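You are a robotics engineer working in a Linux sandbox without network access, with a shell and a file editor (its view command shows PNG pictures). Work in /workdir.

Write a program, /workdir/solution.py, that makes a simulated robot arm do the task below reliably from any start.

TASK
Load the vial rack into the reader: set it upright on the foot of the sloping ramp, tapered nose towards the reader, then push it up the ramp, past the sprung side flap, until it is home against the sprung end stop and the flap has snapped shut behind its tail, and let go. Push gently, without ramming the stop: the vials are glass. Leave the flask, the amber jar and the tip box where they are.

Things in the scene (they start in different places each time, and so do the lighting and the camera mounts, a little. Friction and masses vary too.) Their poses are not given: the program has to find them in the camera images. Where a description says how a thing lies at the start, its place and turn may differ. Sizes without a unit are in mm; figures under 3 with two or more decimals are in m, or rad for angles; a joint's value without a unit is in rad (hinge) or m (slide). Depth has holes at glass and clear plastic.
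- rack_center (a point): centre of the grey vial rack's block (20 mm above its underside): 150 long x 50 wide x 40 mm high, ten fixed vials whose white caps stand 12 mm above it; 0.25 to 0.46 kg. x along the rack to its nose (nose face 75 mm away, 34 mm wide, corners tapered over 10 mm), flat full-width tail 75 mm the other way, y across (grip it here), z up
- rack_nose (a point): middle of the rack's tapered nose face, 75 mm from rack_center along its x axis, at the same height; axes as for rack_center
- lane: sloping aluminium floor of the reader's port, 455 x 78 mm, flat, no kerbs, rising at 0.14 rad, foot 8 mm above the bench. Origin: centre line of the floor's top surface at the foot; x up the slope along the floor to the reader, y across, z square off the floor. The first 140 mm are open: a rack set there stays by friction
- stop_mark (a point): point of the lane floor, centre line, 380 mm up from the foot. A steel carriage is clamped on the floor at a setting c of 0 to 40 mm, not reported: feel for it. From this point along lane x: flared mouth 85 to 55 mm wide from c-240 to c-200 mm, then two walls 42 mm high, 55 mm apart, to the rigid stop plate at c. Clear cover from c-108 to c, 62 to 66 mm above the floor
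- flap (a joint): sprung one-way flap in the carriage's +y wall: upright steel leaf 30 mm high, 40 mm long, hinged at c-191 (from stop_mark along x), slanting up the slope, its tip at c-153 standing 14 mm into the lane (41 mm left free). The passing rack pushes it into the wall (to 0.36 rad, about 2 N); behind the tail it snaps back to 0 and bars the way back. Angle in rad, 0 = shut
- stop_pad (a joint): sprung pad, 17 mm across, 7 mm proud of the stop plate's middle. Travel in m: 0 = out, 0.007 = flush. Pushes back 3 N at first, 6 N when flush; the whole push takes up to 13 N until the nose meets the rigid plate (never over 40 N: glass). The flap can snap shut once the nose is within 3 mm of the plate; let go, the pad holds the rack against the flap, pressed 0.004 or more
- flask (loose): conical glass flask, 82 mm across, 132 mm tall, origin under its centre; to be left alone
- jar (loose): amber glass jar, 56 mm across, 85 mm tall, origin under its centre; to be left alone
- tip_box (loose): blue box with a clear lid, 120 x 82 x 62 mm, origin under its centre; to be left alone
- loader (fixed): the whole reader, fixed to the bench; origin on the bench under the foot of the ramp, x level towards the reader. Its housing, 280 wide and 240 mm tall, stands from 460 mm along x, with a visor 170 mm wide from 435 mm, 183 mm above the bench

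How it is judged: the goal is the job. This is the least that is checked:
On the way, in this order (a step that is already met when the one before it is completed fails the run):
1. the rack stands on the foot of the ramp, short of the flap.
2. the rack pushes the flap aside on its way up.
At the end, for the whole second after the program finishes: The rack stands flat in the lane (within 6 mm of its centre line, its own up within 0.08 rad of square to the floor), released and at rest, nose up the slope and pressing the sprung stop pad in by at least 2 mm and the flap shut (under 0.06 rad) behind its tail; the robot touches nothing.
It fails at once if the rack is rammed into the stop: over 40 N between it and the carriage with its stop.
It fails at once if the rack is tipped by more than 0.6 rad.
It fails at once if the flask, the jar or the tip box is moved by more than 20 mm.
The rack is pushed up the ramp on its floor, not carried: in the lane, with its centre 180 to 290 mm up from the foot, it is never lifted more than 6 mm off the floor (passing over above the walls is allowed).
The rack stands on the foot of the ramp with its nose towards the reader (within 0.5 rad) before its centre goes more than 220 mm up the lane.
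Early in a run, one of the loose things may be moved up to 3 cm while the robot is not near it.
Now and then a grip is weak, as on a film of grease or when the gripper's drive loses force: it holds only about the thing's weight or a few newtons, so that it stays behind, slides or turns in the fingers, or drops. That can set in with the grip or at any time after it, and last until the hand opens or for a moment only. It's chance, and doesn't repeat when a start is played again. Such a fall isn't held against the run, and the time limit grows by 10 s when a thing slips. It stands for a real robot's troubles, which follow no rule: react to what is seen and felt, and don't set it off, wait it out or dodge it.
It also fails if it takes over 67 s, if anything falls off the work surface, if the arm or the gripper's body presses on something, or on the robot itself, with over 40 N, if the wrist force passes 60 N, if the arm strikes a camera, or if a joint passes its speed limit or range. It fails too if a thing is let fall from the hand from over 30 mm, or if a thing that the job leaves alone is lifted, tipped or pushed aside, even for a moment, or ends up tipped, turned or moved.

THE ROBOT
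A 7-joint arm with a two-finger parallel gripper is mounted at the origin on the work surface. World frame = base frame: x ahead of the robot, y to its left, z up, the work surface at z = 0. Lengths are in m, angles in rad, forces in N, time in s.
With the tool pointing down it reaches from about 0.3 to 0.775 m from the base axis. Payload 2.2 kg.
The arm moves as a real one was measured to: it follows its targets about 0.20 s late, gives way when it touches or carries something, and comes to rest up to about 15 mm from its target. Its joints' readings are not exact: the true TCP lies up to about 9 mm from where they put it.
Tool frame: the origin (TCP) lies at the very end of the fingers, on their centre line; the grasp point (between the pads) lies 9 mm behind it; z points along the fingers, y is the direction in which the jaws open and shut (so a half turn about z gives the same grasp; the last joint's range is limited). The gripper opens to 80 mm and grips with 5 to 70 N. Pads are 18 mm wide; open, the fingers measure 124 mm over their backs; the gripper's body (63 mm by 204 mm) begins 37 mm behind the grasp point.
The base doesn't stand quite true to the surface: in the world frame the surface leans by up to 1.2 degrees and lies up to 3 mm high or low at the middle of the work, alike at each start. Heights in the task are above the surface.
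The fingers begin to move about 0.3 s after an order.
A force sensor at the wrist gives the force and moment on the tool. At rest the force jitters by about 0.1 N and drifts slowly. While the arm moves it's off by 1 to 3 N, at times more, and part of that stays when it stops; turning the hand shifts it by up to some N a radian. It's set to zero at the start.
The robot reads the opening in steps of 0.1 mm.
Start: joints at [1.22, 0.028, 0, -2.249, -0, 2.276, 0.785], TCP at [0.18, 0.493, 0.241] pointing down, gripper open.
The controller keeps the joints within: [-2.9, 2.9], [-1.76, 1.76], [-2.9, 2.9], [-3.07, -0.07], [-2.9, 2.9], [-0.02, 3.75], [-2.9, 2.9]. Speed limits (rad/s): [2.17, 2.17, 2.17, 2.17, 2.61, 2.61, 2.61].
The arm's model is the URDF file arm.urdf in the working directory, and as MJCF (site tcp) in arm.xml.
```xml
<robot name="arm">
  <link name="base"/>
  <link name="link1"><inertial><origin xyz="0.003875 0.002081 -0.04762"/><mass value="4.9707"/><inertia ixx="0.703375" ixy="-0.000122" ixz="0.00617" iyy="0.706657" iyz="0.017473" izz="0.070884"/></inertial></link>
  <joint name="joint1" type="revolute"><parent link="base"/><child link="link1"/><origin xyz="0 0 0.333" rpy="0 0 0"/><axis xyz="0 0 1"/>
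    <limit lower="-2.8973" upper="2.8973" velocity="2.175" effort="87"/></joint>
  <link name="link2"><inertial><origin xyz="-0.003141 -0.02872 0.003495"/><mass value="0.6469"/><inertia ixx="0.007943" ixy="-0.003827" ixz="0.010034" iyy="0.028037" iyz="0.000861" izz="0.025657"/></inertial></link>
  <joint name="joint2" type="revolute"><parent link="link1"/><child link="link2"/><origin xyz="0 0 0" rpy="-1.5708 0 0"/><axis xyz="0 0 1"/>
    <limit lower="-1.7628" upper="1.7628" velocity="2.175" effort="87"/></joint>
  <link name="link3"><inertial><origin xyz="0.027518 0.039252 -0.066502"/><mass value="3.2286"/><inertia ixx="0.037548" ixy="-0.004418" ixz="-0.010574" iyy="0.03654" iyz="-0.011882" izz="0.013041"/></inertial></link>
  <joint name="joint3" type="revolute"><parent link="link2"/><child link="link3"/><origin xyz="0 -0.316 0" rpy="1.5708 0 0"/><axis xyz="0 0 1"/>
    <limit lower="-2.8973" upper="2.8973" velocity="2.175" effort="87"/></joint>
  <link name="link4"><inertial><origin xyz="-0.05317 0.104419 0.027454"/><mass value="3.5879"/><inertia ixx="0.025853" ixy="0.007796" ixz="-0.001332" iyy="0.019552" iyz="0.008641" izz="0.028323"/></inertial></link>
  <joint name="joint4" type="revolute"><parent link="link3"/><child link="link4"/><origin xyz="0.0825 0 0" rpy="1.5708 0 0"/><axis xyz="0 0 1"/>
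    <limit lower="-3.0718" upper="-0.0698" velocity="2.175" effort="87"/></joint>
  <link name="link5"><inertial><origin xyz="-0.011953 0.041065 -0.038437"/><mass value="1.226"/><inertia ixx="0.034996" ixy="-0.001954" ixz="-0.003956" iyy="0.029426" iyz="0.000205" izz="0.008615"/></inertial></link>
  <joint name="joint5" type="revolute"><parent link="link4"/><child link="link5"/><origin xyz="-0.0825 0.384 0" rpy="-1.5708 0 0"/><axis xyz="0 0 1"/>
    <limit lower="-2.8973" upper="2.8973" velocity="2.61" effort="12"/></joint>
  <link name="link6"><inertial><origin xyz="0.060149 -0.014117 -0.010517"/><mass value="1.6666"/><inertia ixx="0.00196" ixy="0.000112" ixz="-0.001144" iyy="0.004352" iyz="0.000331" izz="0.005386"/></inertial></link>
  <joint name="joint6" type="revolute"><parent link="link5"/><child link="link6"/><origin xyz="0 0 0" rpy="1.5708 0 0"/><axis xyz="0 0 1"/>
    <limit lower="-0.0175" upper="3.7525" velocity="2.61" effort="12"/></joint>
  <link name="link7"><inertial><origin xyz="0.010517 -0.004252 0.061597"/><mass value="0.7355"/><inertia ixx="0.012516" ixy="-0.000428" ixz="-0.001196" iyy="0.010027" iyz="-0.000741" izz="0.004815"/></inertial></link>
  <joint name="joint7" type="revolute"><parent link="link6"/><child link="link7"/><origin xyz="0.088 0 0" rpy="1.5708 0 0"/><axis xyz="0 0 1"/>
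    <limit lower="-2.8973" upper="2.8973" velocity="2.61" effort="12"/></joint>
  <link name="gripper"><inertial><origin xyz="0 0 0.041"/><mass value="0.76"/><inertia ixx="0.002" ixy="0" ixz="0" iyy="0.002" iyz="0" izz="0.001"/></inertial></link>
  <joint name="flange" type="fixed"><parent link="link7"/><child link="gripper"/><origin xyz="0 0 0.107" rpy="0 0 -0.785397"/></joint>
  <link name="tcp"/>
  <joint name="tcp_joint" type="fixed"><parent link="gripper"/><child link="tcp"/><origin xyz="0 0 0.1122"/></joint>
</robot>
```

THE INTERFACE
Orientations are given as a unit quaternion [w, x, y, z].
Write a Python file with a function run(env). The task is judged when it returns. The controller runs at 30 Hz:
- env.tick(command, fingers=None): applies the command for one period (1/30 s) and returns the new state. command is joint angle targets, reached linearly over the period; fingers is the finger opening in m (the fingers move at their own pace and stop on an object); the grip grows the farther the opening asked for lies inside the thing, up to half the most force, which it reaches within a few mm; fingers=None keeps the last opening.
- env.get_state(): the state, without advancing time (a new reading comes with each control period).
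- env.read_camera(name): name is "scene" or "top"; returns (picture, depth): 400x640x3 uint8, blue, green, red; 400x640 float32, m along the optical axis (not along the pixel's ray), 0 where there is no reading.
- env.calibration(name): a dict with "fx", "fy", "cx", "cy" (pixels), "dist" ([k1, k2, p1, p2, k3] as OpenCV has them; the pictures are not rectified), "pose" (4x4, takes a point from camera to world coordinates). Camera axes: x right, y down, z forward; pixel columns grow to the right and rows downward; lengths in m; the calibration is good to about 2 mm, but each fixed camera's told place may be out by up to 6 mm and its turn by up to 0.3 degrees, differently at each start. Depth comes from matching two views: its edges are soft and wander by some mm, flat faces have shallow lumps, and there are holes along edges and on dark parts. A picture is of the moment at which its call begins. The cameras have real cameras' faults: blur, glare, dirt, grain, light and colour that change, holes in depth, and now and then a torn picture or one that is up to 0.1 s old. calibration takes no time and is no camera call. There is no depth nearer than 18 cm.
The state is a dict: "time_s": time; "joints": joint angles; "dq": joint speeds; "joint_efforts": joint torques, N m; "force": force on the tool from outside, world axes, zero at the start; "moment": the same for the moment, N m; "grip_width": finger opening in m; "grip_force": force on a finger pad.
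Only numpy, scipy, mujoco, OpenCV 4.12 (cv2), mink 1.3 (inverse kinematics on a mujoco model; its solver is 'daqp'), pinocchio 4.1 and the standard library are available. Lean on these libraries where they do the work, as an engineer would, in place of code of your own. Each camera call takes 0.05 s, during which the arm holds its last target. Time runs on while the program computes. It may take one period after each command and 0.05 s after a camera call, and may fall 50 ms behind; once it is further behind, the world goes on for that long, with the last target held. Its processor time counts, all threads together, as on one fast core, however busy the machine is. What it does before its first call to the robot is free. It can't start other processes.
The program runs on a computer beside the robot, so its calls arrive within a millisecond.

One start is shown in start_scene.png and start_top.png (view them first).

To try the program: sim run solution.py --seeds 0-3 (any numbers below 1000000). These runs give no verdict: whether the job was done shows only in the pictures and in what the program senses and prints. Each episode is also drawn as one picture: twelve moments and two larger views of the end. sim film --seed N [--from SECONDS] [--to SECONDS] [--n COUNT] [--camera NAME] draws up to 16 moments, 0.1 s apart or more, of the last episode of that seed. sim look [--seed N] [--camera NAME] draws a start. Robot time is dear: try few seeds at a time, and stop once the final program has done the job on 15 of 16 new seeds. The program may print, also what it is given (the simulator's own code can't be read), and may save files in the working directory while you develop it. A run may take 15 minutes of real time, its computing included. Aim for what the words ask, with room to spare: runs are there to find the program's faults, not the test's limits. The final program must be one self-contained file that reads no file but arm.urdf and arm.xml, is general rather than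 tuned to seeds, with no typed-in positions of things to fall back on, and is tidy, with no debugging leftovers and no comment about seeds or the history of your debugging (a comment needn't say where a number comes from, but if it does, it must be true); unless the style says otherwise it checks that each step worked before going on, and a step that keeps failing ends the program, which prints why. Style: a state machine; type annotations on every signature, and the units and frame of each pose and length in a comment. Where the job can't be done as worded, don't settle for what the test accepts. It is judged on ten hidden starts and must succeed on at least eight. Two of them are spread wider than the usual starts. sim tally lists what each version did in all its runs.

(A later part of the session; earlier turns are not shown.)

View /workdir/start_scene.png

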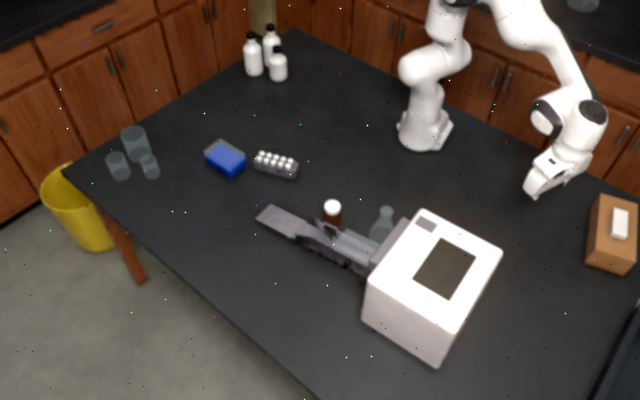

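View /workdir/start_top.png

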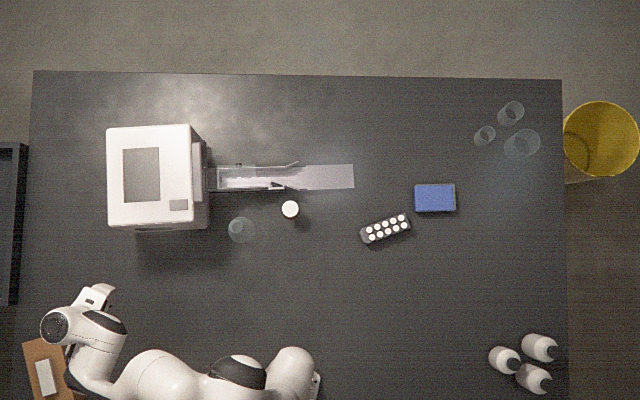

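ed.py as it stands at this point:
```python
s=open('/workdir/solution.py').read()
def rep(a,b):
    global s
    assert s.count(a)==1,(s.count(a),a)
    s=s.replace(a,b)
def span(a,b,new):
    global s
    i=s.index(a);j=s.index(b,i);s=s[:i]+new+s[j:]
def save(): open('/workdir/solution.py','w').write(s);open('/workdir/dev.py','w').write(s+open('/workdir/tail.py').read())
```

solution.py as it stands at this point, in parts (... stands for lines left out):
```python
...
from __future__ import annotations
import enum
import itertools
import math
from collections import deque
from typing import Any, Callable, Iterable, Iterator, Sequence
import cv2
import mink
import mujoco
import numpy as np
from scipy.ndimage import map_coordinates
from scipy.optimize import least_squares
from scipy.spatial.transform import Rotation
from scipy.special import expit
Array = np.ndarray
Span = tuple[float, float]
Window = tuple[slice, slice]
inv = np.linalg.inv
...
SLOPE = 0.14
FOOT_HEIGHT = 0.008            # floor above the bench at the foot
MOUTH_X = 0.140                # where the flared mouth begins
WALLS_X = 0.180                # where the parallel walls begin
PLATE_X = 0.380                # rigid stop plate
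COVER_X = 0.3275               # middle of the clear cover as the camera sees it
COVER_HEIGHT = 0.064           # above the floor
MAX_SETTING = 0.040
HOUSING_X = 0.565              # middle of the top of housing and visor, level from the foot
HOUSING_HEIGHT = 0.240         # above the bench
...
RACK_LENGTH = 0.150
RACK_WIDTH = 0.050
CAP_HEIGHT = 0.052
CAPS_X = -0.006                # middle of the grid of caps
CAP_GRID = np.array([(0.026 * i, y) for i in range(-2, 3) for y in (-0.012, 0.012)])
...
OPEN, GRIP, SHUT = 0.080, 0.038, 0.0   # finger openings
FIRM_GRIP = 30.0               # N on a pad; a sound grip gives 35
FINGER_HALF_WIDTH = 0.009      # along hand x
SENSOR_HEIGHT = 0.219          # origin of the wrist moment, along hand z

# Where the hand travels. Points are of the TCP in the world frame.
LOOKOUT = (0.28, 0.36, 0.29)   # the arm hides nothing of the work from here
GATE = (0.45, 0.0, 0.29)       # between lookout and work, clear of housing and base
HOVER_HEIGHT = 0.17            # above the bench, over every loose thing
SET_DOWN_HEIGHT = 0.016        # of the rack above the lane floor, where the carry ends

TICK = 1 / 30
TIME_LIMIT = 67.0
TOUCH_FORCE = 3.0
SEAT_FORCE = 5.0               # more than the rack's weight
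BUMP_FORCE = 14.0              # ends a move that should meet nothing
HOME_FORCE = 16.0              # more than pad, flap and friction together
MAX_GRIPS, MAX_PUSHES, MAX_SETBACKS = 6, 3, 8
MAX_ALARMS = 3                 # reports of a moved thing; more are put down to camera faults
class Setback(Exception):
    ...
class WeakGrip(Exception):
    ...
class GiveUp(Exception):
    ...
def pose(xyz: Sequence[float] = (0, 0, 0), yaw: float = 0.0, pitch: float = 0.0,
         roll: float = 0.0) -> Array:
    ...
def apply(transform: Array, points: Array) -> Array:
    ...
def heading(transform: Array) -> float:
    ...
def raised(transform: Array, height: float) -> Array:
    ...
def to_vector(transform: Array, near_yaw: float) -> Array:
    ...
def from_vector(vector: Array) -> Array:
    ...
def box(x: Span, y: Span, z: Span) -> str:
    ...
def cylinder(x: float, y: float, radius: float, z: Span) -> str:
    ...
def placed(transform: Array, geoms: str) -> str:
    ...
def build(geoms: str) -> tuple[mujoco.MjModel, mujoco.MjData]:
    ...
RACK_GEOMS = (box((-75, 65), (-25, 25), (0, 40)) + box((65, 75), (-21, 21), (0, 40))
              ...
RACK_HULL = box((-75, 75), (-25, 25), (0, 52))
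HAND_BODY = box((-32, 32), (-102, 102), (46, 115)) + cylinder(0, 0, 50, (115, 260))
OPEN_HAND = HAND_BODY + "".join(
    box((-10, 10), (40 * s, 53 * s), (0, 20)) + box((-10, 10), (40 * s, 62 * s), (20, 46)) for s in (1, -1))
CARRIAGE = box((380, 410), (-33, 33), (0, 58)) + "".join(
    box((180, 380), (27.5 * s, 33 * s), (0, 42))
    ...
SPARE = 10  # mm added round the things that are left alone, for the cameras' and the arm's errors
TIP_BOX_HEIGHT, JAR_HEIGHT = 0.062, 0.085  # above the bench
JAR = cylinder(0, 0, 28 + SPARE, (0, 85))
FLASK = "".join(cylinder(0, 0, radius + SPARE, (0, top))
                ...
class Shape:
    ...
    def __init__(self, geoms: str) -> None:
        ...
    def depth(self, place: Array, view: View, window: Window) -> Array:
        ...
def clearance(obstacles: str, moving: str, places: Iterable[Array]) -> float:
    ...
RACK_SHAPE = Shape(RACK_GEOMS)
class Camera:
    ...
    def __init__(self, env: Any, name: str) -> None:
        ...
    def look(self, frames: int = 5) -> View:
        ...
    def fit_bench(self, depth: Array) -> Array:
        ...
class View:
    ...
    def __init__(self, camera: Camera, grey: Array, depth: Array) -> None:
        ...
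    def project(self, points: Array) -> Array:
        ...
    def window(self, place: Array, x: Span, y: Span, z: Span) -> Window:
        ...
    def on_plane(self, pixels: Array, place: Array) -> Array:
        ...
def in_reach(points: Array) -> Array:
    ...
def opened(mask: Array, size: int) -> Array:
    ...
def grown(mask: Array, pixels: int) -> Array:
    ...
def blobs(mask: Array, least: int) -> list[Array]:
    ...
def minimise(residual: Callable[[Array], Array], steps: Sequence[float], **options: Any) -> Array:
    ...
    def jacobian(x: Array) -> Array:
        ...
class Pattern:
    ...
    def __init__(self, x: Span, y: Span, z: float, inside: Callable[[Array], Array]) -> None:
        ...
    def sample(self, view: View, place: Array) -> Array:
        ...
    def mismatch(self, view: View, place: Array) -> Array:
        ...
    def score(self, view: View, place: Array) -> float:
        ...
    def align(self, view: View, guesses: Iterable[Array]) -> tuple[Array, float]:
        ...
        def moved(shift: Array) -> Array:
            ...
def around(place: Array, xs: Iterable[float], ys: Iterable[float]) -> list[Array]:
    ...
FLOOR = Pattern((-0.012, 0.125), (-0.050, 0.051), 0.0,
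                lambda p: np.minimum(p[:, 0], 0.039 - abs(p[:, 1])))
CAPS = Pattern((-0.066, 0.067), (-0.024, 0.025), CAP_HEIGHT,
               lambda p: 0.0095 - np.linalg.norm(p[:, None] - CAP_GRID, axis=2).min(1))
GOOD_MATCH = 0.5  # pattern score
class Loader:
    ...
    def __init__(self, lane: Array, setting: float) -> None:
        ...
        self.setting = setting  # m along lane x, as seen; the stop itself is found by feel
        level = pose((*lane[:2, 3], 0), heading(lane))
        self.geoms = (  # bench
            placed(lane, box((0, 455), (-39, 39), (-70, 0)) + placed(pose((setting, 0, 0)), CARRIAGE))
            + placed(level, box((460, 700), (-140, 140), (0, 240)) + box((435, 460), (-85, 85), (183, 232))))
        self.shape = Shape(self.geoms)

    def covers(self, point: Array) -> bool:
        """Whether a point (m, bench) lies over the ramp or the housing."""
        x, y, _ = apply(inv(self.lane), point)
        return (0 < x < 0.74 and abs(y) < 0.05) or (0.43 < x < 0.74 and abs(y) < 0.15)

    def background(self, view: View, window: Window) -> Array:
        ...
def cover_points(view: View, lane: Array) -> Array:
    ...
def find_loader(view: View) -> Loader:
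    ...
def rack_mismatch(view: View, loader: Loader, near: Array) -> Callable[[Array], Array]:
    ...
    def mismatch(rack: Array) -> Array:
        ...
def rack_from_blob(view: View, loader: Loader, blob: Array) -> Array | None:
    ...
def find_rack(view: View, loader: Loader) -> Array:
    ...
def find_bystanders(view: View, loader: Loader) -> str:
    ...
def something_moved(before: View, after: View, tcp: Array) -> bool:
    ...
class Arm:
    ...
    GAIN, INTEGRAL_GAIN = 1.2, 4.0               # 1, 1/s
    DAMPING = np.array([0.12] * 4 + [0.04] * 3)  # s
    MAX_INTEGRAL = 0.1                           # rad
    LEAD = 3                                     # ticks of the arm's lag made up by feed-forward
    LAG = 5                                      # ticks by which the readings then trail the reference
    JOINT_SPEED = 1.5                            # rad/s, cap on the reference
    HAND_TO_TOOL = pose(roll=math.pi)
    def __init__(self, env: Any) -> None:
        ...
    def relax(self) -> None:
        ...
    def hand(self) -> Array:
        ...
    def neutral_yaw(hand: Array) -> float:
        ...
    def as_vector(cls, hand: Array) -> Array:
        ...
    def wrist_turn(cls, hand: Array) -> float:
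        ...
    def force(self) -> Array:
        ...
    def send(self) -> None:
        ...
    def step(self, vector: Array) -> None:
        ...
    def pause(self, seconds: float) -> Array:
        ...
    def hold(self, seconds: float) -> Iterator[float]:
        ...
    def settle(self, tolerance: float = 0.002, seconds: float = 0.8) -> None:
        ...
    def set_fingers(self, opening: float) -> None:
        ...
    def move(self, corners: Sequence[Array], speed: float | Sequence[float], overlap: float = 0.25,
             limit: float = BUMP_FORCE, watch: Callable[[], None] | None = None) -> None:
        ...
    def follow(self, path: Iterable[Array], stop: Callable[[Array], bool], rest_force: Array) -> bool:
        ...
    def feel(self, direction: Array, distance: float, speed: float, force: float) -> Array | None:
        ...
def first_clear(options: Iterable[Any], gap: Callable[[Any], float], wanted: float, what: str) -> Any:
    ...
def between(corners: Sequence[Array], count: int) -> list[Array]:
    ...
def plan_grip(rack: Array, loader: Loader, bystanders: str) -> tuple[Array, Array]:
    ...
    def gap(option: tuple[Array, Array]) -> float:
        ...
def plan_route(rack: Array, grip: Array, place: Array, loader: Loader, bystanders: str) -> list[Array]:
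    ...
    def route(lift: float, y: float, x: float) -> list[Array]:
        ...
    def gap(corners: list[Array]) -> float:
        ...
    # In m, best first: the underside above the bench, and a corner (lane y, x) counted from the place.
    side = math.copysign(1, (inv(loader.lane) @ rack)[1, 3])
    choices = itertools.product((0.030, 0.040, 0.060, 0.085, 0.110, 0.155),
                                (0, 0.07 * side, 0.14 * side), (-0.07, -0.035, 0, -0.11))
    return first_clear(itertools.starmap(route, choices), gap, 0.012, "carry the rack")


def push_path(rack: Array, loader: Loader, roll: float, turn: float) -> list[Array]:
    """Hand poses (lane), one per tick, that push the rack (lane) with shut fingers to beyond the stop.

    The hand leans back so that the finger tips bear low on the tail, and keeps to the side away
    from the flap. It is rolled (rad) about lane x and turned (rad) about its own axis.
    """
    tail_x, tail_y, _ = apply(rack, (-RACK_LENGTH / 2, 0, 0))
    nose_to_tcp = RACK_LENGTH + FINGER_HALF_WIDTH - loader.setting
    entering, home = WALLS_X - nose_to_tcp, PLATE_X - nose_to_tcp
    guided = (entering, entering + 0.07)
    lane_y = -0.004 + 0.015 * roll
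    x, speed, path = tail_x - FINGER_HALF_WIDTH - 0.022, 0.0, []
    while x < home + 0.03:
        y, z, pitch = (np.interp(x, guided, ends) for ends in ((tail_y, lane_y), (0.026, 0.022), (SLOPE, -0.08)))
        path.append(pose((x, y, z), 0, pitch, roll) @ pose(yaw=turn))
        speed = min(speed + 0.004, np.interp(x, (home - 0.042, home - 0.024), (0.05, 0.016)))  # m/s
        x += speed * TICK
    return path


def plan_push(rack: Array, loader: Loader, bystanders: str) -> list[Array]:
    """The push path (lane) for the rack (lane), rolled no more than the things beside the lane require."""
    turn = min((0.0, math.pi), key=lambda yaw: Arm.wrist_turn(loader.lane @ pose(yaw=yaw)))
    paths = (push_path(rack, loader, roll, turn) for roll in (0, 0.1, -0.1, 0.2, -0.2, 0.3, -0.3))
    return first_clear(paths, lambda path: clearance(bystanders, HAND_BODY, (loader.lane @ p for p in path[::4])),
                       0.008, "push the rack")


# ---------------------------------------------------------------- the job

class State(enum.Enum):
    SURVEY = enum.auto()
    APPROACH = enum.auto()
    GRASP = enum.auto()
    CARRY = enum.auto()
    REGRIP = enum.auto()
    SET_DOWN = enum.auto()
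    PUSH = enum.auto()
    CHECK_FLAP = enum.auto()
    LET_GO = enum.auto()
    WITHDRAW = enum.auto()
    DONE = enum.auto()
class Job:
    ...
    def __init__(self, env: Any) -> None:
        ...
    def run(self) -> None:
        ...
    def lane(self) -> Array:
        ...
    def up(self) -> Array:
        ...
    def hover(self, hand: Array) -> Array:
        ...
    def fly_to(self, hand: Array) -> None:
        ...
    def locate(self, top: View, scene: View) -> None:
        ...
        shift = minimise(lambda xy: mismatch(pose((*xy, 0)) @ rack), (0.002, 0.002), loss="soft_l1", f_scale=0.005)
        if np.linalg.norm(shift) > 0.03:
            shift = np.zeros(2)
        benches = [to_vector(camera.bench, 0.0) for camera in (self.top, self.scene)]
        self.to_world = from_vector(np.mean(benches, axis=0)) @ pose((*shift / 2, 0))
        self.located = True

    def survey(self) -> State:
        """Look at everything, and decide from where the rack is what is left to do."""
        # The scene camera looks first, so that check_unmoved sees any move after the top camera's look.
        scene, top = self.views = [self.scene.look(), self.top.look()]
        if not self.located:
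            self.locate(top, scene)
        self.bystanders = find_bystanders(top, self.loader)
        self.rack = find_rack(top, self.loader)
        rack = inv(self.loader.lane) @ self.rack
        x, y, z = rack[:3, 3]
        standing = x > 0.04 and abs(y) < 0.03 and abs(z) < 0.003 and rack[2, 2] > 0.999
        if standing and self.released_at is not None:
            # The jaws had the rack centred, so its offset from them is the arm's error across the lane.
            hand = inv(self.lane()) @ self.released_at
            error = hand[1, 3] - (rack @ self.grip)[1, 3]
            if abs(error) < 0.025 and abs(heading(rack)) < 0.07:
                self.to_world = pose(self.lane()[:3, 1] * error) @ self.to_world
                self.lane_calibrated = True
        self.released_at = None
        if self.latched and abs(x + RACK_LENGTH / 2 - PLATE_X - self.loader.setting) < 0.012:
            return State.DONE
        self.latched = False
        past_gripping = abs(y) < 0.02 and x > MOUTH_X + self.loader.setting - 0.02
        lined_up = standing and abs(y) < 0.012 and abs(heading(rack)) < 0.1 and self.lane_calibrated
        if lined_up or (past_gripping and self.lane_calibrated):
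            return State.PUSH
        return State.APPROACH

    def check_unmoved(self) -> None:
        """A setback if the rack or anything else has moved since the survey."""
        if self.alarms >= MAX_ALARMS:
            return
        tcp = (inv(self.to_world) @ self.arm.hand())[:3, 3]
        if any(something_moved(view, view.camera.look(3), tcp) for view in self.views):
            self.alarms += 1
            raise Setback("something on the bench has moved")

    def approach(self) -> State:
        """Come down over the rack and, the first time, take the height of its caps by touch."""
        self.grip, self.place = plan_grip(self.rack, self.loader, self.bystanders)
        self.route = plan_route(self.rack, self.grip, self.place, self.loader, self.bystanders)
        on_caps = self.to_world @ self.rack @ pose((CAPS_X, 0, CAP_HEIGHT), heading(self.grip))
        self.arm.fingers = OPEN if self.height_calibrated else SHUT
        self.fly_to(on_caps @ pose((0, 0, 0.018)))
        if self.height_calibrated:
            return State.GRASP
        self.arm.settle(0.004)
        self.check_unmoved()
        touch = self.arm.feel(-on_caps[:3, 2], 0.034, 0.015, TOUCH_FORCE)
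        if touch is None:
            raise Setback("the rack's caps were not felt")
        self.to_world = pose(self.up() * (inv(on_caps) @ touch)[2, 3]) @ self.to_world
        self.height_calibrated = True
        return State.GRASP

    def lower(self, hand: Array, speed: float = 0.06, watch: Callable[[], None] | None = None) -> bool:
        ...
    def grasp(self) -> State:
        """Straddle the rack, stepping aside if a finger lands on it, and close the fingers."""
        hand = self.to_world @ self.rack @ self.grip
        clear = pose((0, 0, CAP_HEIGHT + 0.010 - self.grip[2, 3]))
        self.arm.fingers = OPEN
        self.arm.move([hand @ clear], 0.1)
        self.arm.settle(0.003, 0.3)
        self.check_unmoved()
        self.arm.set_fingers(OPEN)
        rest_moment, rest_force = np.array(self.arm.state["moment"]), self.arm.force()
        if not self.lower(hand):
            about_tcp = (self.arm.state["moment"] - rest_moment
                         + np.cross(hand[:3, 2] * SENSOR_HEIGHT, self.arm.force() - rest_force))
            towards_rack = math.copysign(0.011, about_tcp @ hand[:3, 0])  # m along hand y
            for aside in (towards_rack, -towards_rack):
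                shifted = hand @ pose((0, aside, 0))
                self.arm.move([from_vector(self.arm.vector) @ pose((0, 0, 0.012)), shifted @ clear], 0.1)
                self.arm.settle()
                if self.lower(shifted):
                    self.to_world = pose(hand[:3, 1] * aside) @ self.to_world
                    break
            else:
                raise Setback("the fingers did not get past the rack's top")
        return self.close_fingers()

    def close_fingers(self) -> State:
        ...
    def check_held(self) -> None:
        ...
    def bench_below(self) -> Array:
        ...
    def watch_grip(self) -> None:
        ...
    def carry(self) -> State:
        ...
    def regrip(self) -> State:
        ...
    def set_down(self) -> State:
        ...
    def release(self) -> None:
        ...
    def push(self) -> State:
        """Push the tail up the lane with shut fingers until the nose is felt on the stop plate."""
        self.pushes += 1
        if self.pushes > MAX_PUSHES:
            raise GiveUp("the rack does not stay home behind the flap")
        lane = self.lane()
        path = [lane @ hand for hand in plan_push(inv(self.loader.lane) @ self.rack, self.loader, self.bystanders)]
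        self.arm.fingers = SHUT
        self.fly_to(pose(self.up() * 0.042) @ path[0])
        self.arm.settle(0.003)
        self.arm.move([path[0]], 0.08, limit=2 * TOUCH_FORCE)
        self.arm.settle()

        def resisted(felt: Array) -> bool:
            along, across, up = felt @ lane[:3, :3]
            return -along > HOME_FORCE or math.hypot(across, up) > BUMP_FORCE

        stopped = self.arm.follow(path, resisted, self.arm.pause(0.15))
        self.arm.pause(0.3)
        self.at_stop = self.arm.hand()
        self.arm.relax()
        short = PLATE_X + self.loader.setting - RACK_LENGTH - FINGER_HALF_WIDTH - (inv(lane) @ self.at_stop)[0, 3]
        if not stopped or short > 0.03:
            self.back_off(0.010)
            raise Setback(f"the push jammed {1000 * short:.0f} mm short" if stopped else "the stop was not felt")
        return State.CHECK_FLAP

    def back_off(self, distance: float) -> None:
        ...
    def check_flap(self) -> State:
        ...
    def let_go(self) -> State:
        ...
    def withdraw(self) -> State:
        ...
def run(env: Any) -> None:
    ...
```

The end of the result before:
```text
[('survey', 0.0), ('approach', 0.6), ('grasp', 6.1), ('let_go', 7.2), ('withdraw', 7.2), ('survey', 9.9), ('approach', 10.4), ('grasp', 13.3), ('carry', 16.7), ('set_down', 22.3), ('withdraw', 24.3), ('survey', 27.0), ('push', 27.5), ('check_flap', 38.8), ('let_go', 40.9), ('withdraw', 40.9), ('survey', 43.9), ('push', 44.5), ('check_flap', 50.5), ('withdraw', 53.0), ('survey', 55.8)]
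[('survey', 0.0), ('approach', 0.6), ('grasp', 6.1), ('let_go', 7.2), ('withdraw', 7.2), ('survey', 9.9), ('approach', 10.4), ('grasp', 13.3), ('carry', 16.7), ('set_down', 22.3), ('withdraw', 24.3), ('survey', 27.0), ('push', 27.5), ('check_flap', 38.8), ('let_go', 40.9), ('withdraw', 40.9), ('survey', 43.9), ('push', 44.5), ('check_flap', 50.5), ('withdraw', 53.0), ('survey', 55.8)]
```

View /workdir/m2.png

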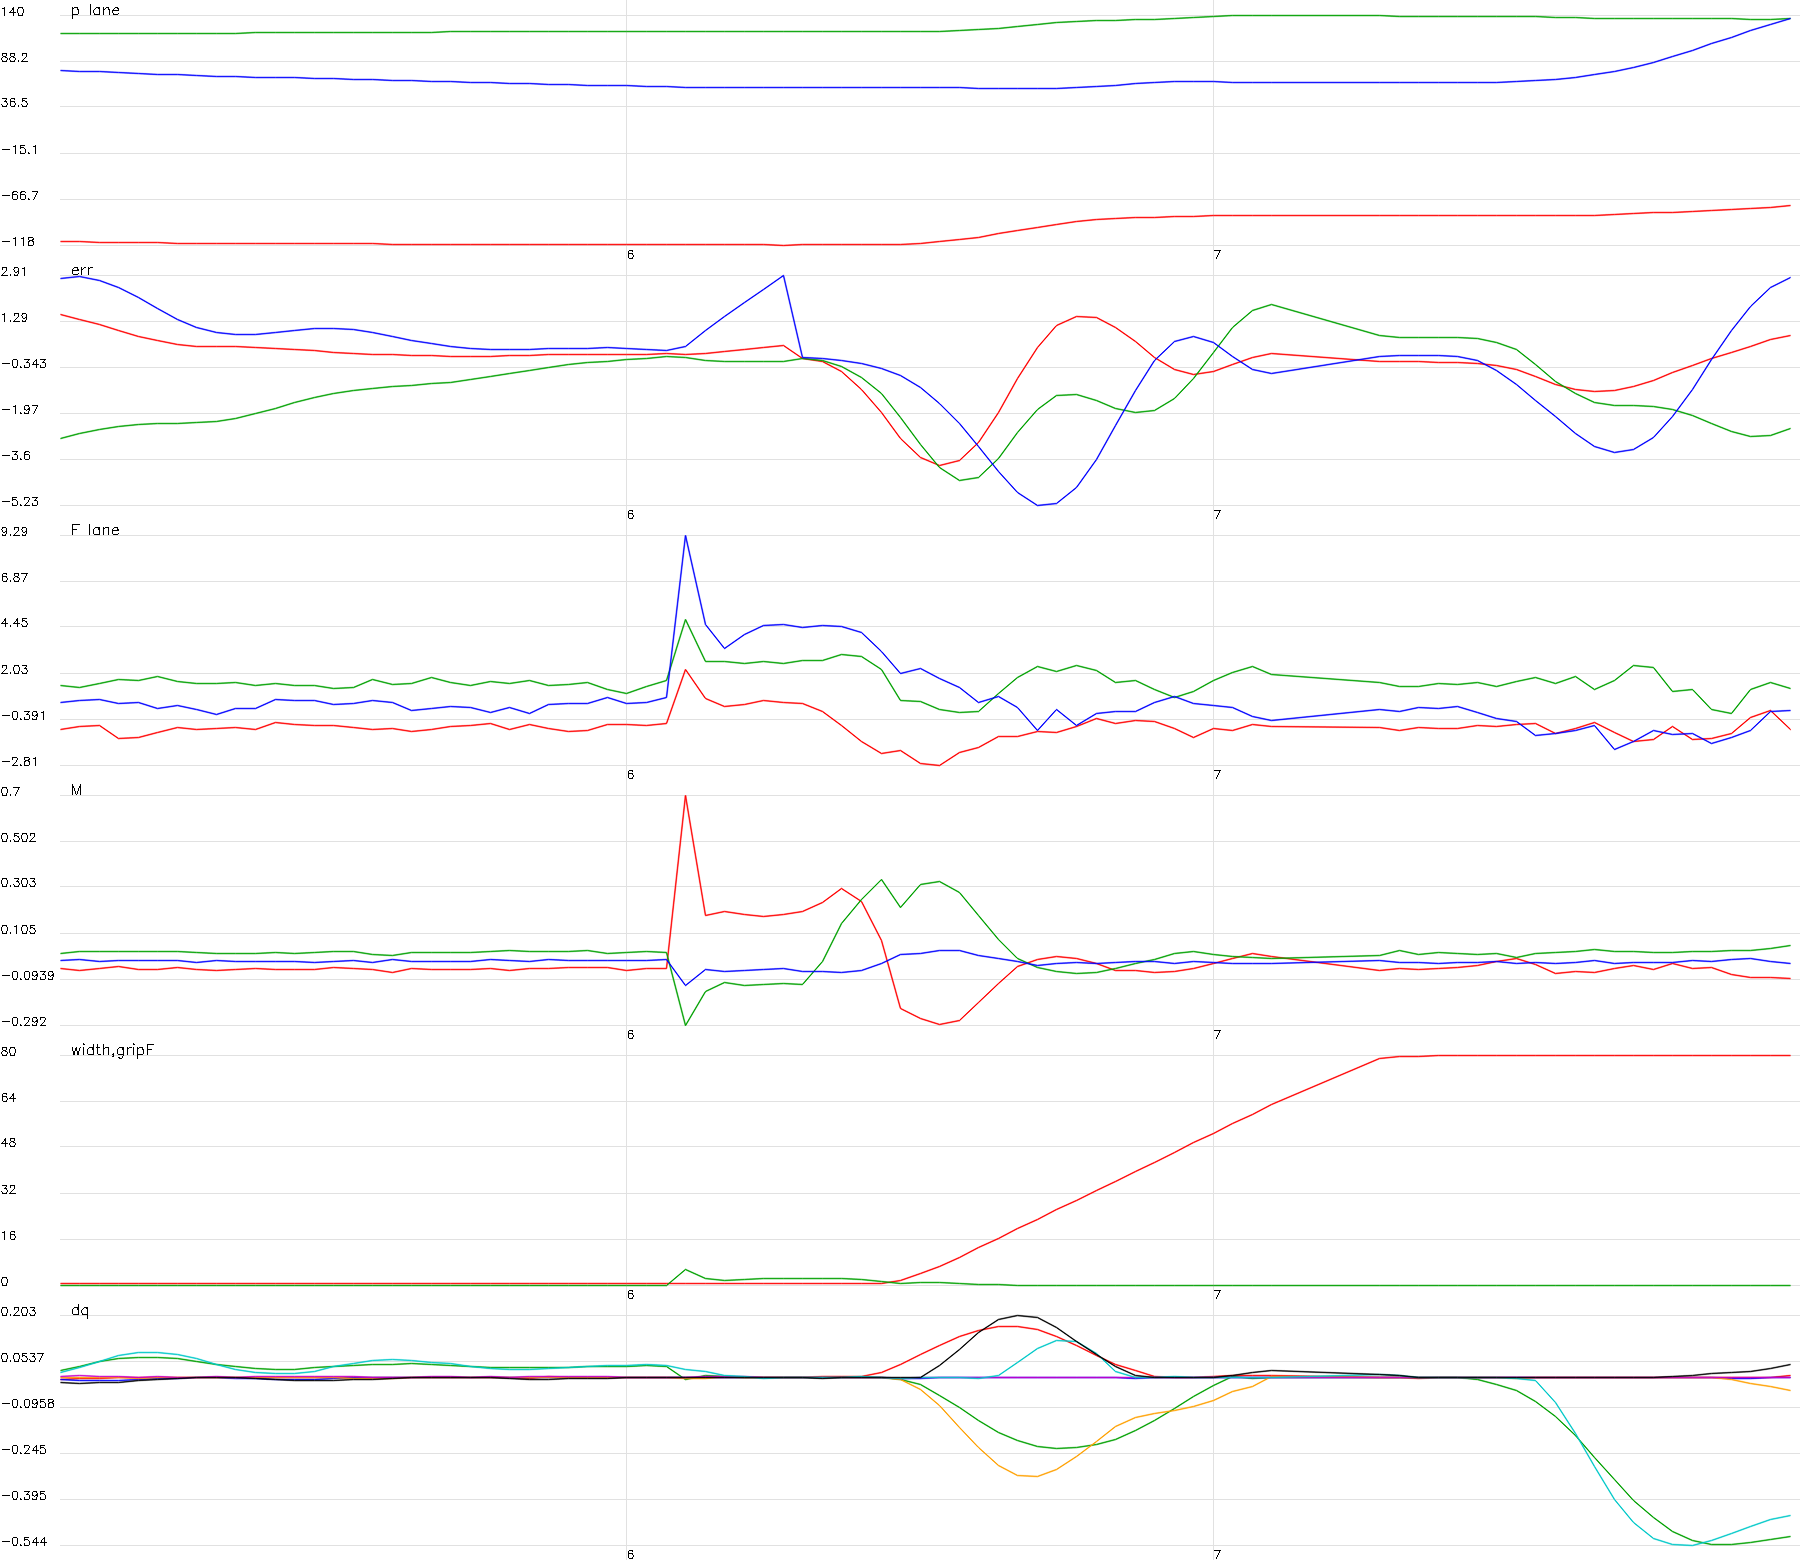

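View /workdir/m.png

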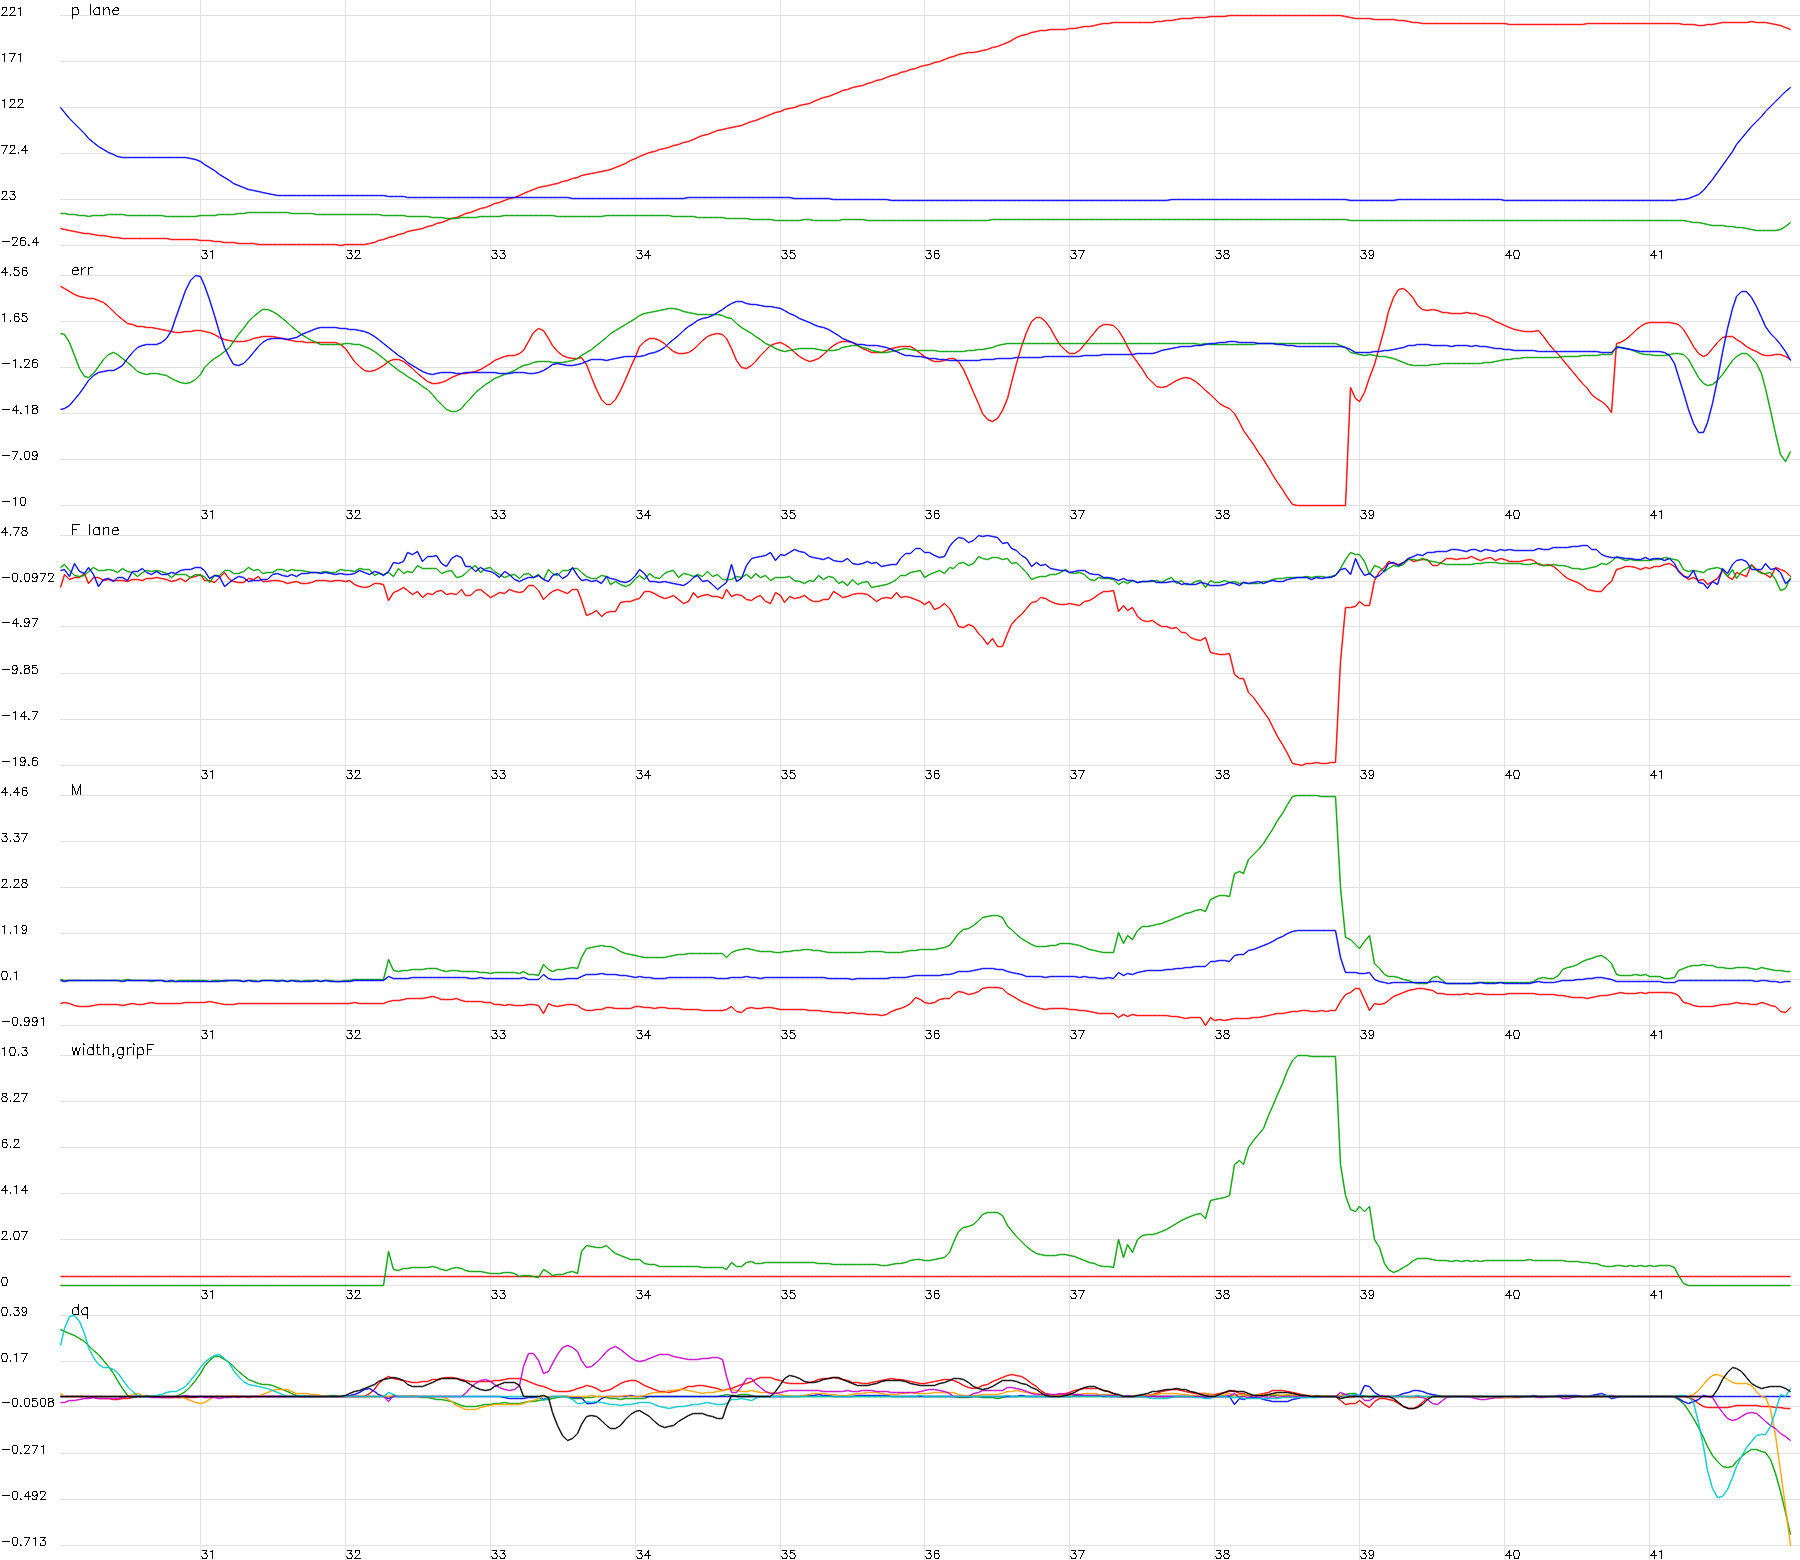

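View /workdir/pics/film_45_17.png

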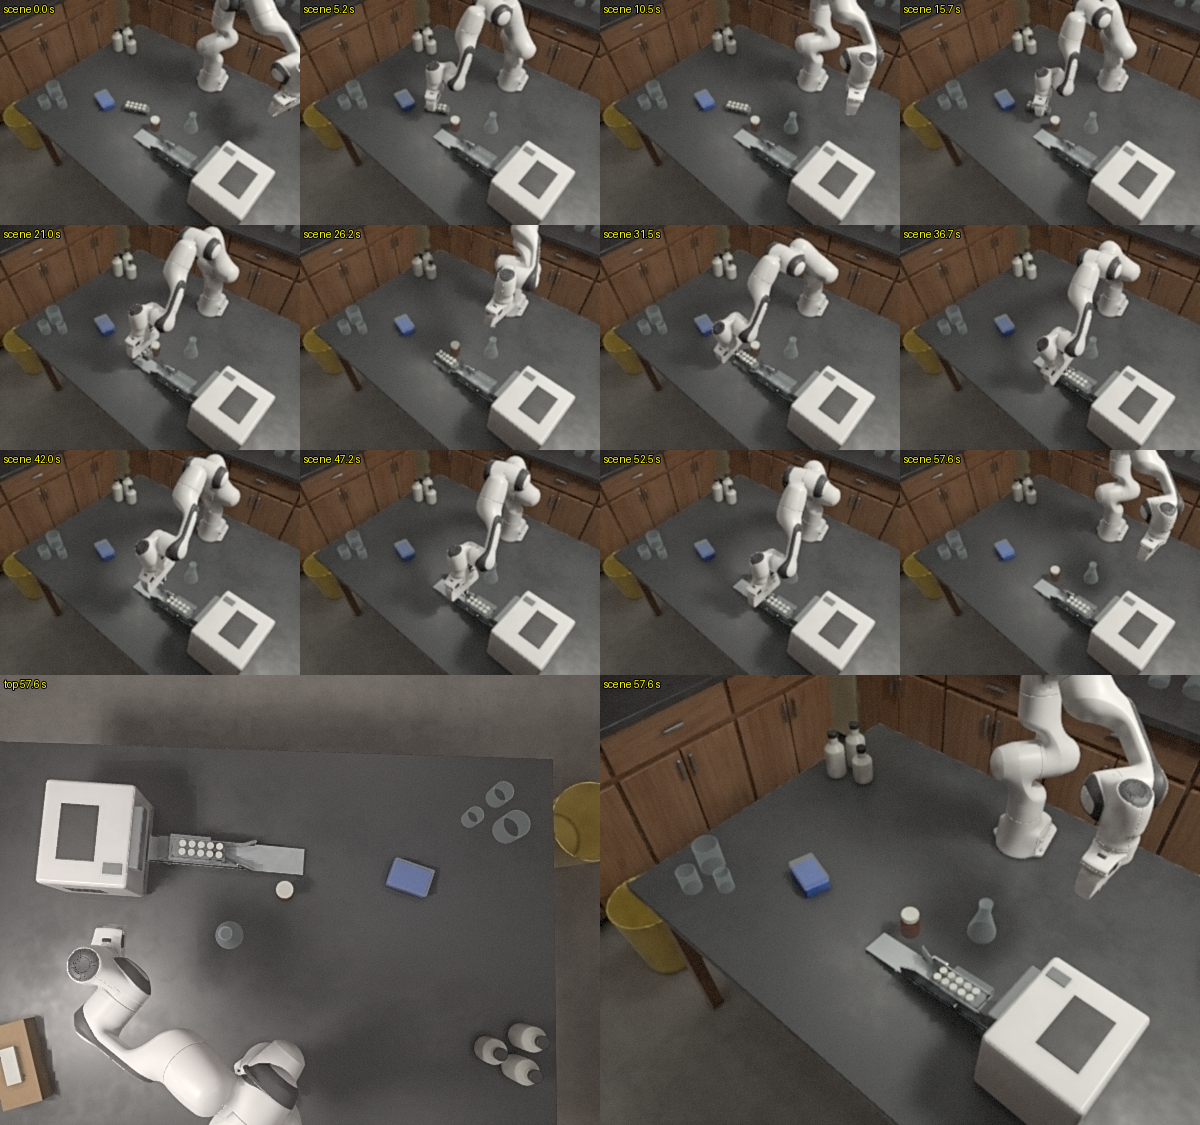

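```bash
cd /workdir; python - <<'E'
from ed import rep,span,save
rep("self.rack @ pose((CAPS_X, 0, CAP_HEIGHT), heading(self.grip))","self.rack @ raised(self.grip, CAP_HEIGHT)")
rep('''        self.arm.fingers = OPEN
        self.arm.move([hand @ clear], 0.1)
        self.arm.settle(0.003, 0.3)
''','''        self.arm.move([hand @ clear], 0.1)
        self.arm.fingers = OPEN
        self.arm.settle(0.003, 0.3)
''')
span("def push_path","# ---------------------------------------------------------------- the job",'''def push_path(rack: Array, loader: Loader, rolls: Span, turn: float) -> list[Array]:
    """Hand poses (lane), one per tick, that push the rack (lane) with shut fingers to beyond the stop.

    The hand starts upright behind the tail. As the walls take the rack it leans back, so that the
    finger tips alone bear on the tail, and keeps to the side away from the flap. It is turned (rad)
    about its own axis, and rolled about lane x by rolls (rad): before the mouth, between the walls.
    """
    tail_x, tail_y, _ = apply(rack, (-RACK_LENGTH / 2, 0, 0))
    entering, home = (loader.pusher_x(nose_x) for nose_x in (WALLS_X, PLATE_X))
    guided = (entering, entering + 0.07)
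    mouth = (MOUTH_X + loader.setting - 0.04, WALLS_X + loader.setting - 0.01)
    x, speed, path = tail_x - FINGER_HALF_WIDTH - 0.024, 0.0, []
    while x < home + STOP_TOLERANCE:
        roll = np.interp(x, mouth, rolls)
        y = np.interp(x, guided, (tail_y, -0.003 + 0.018 * roll))
        path.append(pose((x, y, PUSH_HEIGHT), 0, np.interp(x, guided, (SLOPE, -0.08)), roll) @ pose(yaw=turn))
        speed = min(speed + 0.004, np.interp(x, (home - 0.042, home - 0.024), (0.05, 0.016)))  # m/s
        x += speed * TICK
    return path


def plan_push(rack: Array, loader: Loader, bystanders: str) -> list[Array]:
    """The push path (lane) for the rack (lane), rolled no more than the things beside the lane require."""
    turn = min((0.0, math.pi), key=lambda yaw: Arm.wrist_turn(loader.lane @ pose(yaw=yaw)))
    rolls = (0.0, 0.1, -0.1, 0.2, -0.2, 0.3, -0.3)
    paths = (push_path(rack, loader, (before, within), turn) for within in rolls for before in rolls
             if before * within >= 0)
    return first_clear(paths, lambda path: clearance(bystanders, HAND_BODY, (loader.lane @ p for p in path[::5])),
                       0.008, "push the rack")


''')
rep('''    def covers(self''','''    def pusher_x(self, nose_x: float) -> float:
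        """The TCP's lane x (m) with the fingers on the tail and the nose at nose_x (m, as for setting 0)."""
        return nose_x + self.setting - RACK_LENGTH - FINGER_HALF_WIDTH

    def covers(self''')
rep("short = PLATE_X + self.loader.setting - RACK_LENGTH - FINGER_HALF_WIDTH - (inv","short = self.loader.pusher_x(PLATE_X) - (inv")
rep("short > 0.03:","short > STOP_TOLERANCE:")
rep("\nTICK = ","PUSH_HEIGHT = 0.027            # of the TCP above the lane floor\nSTOP_TOLERANCE = 0.030         # along the lane, between the stop as felt and as seen\n\nTICK = ")
rep("where the carry ends\n\nPUSH","where the carry ends\nPUSH") if "where the carry ends\n\nPUSH" in __import__('ed').s else None
span("    def survey","    def check_unmoved",'''    def calibrate_lane(self, rack: Array, hand: Array) -> None:
        """Correct the arm's error across the lane from the rack (lane) that the hand (world) set there.

        The jaws had the rack centred, so any offset between the two is the arm's and the cameras'.
        """
        error = (inv(self.lane()) @ hand)[1, 3] - (rack @ self.grip)[1, 3]
        if abs(error) < 0.025 and abs(heading(rack)) < MAX_SKEW:
            self.to_world = pose(self.lane()[:3, 1] * error) @ self.to_world
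            self.lane_calibrated = True

    def survey(self) -> State:
        """Look at everything, and decide from where the rack is what is left to do."""
        # The scene camera looks first, so that check_unmoved sees any move after the top camera's look.
        scene, top = self.views = [self.scene.look(), self.top.look()]
        if not self.located:
            self.locate(top, scene)
        self.bystanders = find_bystanders(top, self.loader)
        self.rack = find_rack(top, self.loader)
        rack = inv(self.loader.lane) @ self.rack
        x, y, z = rack[:3, 3]
        standing = x > 0.04 and abs(y) < 0.03 and abs(z) < 0.003 and rack[2, 2] > 0.999
        if standing and self.released_at is not None:
            self.calibrate_lane(rack, self.released_at)
        self.released_at = None
        if standing and abs(x + RACK_LENGTH / 2 - PLATE_X - self.loader.setting) < 0.012:
            if self.latched:
                return State.DONE
            if self.arm.state["time_s"] > TIME_LIMIT - 12:
                raise GiveUp("the rack is at the stop, but there is no time left to make sure of the flap")
        self.latched = False
        in_carriage = abs(y) < 0.02 and x > MOUTH_X + self.loader.setting - 0.02
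        lined_up = standing and abs(y) < 0.012 and abs(heading(rack)) < MAX_SKEW
        return State.PUSH if self.lane_calibrated and (lined_up or in_carriage) else State.APPROACH

''')
rep("\nTICK = ","MAX_SKEW = 0.12                # rad, of a rack that the mouth can be left to straighten\n\nTICK = ")
import ed; ed.s=ed.s.replace("as seen\n\nMAX_SKEW","as seen\nMAX_SKEW")
save()
E
cat dev.py > f1.py; cat >> f1.py <<'E'
# fault: 17 mm sideways error at the first grasp
_g=Job.grasp
def _gg(j):
    if j.grips==0: j.to_world=pose(j.rack[:3,1]*.018)@j.to_world
    return _g(j)
Job.grasp=_gg
# fault: first push holds the flap open
_pp=plan_push; _n=[0]
def plan_push(r,l,b):
    _n[0]+=1; p=_pp(r,l,b)
    return [pose((0,np.interp(q[0,3],(.17+l.setting,.2+l.setting),(0,.017)),np.interp(q[0,3],(.1,.15),(0,-.008))))@q for q in p] if _n[0]==1 else p
E
cat dev.py > f2.py; cat >> f2.py <<'E'
# fault: the rack is dropped as it comes over the ramp's edge
_st=Arm.step; _d=[0]
def _s(a,v):
    j=a.env.job
    if a.fingers==GRIP and not _d[0] and (inv(j.lane())@a.hand())[1,3]<.065 and a.state['grip_force']>30: _d[0]=a.state['time_s']
    _st(a,v)
Arm.step=_s
_tk=_Env.tick
_Env.tick=lambda s,c,f=None:_tk(s,c,.06 if _d[0] and s.job.arm.state['time_s']<_d[0]+.25 else f)
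E
sim run dev.py --seeds 17; sim run f1.py --seeds 15; sim run f2.py --seeds 6,10,18
```

```text
seed 17: ran (38.94 s, 0.54 s of it while the program computed)
  peaks (forces smoothed over 0.04 s; joint_speed as a share of its limit): {'wrist_N': 20.77, 'joint_speed': 0.61}
  printed:
    0.1 survey rack [-120.2  120.3    9. ] yaw 0.476 up 0.990 c 9.2 nose-plate -434.3 foot [ 0.594 -0.086] corr [-3.  -8.8 -2.8]
    0.7 approach grip [30.  0. 28.] turn 0 lift 0.110 legs 3 corr [-0.1 -0.  -0.7]
    15.4 set_down  corr [0.3 0.  1.9]
    20.1 survey rack [79.1  4.2  0. ] yaw -0.035 up 1.000 c 9.2 nose-plate -235.1 foot [ 0.594 -0.086] corr [ 0.  -3.8  0. ]
    20.7 push tcp [-9.  -1.1 27.5] roll 0.00
       recoil 4.0
    37.1 survey rack [310.8  -2.9  -0. ] yaw -0.001 up 1.000 c 9.2 nose-plate -3.4 foot [ 0.594 -0.086]
    The rack is home with the flap shut behind it.
    /workdir/data/r_2789_683.pkl
seed 17 drawn, picture: /workdir/pics/film_46_17.png
1 run
seed 15: ran (63.64 s, 0.51 s of it while the program computed)
  peaks (forces smoothed over 0.04 s; joint_speed as a share of its limit): {'wrist_N': 21.58, 'joint_speed': 0.59}
  printed:
    0.0 survey rack [-59.6 113.1   0.8] yaw 0.486 up 0.990 c 25.5 nose-plate -390.2 foot [ 0.597 -0.141] corr [ 0.3  1.9 -8.5]
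    0.7 approach grip [-3.  0. 19.] turn 0 lift 0.030 legs 3 corr [0.6 0.  4.9]
    5.6 grasp  corr [ 5.1 -9.7 -0.6]
    14.5 set_down  corr [0.2 0.  1.7]
    19.4 survey rack [75.7 12.8  0. ] yaw -0.009 up 1.000 c 25.5 nose-plate -254.8 foot [ 0.597 -0.141] corr [  0.  -12.2   0.1]
    20.0 approach grip [-3.  0. 19.] turn 0 lift 0.084 legs 3
    28.9 set_down  corr [0.1 0.  0.4]
    33.9 survey rack [78.   0.7  0. ] yaw -0.006 up 1.000 c 25.5 nose-plate -252.6 foot [ 0.597 -0.141]
    34.4 push tcp [-7.  12.9 20.3] roll -0.01
       recoil 8.0
    49.2 s, CHECK_FLAP: the rack came back 8.0 mm, so the flap is not shut
    51.9 survey rack [322.6  -2.7   0. ] yaw -0.002 up 1.000 c 25.5 nose-plate -7.9 foot [ 0.597 -0.141]
    52.5 push tcp [-7.2 -2.9 27.1] roll -0.00
       recoil 3.9
    The rack is home with the flap shut behind it.
    /workdir/data/r_3044_1087.pkl
seed 15 drawn, picture: /workdir/pics/film_47_15.png
1 run
seed 6: ran (38.13 s, 0.26 s of it while the program computed)
  peaks (forces smoothed over 0.04 s; joint_speed as a share of its limit): {'wrist_N': 19.62, 'joint_speed': 0.6}
  printed:
    0.0 survey rack [-13.2 188.1  -6.5] yaw 0.075 up 0.990 c 39.0 nose-plate -357.2 foot [ 0.643 -0.241] corr [-1.  -3.1 -3.9]
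    0.7 approach grip [-3.  0. 19.] turn 0 lift 0.030 legs 3 corr [-0.2 -0.  -1.8]
    17.6 survey rack [51.1  0.1  0. ] yaw -0.070 up 1.000 c 39.0 nose-plate -292.9 foot [ 0.643 -0.241] corr [-0.   0.5 -0. ]
    18.1 push tcp [-3.9 -2.5 27.4] roll -0.00
       recoil 4.1
    36.3 survey rack [341.2  -3.    0. ] yaw -0.004 up 1.000 c 39.0 nose-plate -2.7 foot [ 0.643 -0.241]
    The rack is home with the flap shut behind it.
    /workdir/data/r_2706_922.pkl
seed 10: ran (50.55 s, 0.38 s of it while the program computed)
  peaks (forces smoothed over 0.04 s; joint_speed as a share of its limit): {'wrist_N': 20.03, 'joint_speed': 0.6}
  printed:
    0.0 survey rack [-67.  221.4   1.9] yaw -0.082 up 0.990 c 21.3 nose-plate -393.3 foot [ 0.608 -0.294] corr [ 0.6 -3.1 -6.2]
    0.6 approach grip [-3.  0. 19.] turn 0 lift 0.085 legs 3 corr [0.4 0.  2.7]
    13.8 s, CARRY: the rack slipped out of the grip
    17.7 survey rack [ 38.9 -20.    0. ] yaw 0.292 up 1.000 c 21.3 nose-plate -287.4 foot [ 0.608 -0.294]
    18.2 approach grip [-3.  0. 19.] turn 0 lift 0.033 legs 3
    26.3 set_down  corr [0.  0.  0.2]
    31.4 survey rack [77.4  4.1  0. ] yaw -0.015 up 1.000 c 21.3 nose-plate -248.9 foot [ 0.608 -0.294] corr [ 0.  -3.5  0. ]
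    31.9 push tcp [-13.9  -2.4  27.5] roll -0.00
       recoil 4.2
    48.6 survey rack [323.3  -2.8   0. ] yaw -0.009 up 1.000 c 21.3 nose-plate -3.0 foot [ 0.608 -0.294]
    The rack is home with the flap shut behind it.
    /workdir/data/r_2711_1040.pkl
seed 18: ran (58.09 s, 0.64 s of it while the program computed)
  peaks (forces smoothed over 0.04 s; joint_speed as a share of its limit): {'wrist_N': 20.29, 'joint_speed': 0.6}
  printed:
    0.0 survey rack [-43.8 198.8  -1.7] yaw -0.049 up 0.990 c 39.8 nose-plate -388.6 foot [ 0.648 -0.263] corr [ -0.2  -1.1 -12.2]
    0.7 approach grip [-35.   0.  19.] turn 0 lift 0.085 legs 3
    4.2 s, APPROACH: something on the bench has moved
    7.3 survey rack [-13.9 199.1  -5.9] yaw -0.045 up 0.990 c 39.8 nose-plate -358.8 foot [ 0.648 -0.263]
    7.8 approach grip [15.  0. 24.] turn 0 lift 0.085 legs 3 corr [0.9 0.1 7.3]
    19.7 s, CARRY: the rack slipped out of the grip
    23.9 survey rack [ 7.8 -0.1  0. ] yaw -0.005 up 1.000 c 39.8 nose-plate -337.0 foot [ 0.648 -0.263]
    24.5 approach grip [15.  0. 19.] turn 0 lift 0.032 legs 3
    33.0 set_down  corr [-0.1 -0.  -0.4]
    38.4 survey rack [78.   0.2  0. ] yaw -0.001 up 1.000 c 39.8 nose-plate -266.9 foot [ 0.648 -0.263] corr [-0.   0.4 -0. ]
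    39.0 push tcp [-11.   -2.6  27.4] roll -0.00
       recoil 4.2
    56.2 survey rack [342.   -2.7   0. ] yaw -0.004 up 1.000 c 39.8 nose-plate -2.8 foot [ 0.648 -0.263]
    The rack is home with the flap shut behind it.
    /workdir/data/r_3056_911.pkl
seed 6 drawn, picture: /workdir/pics/film_50_6.png
seed 10 drawn, picture: /workdir/pics/film_50_10.png
seed 18 drawn, picture: /workdir/pics/film_50_18.png
3 run
```

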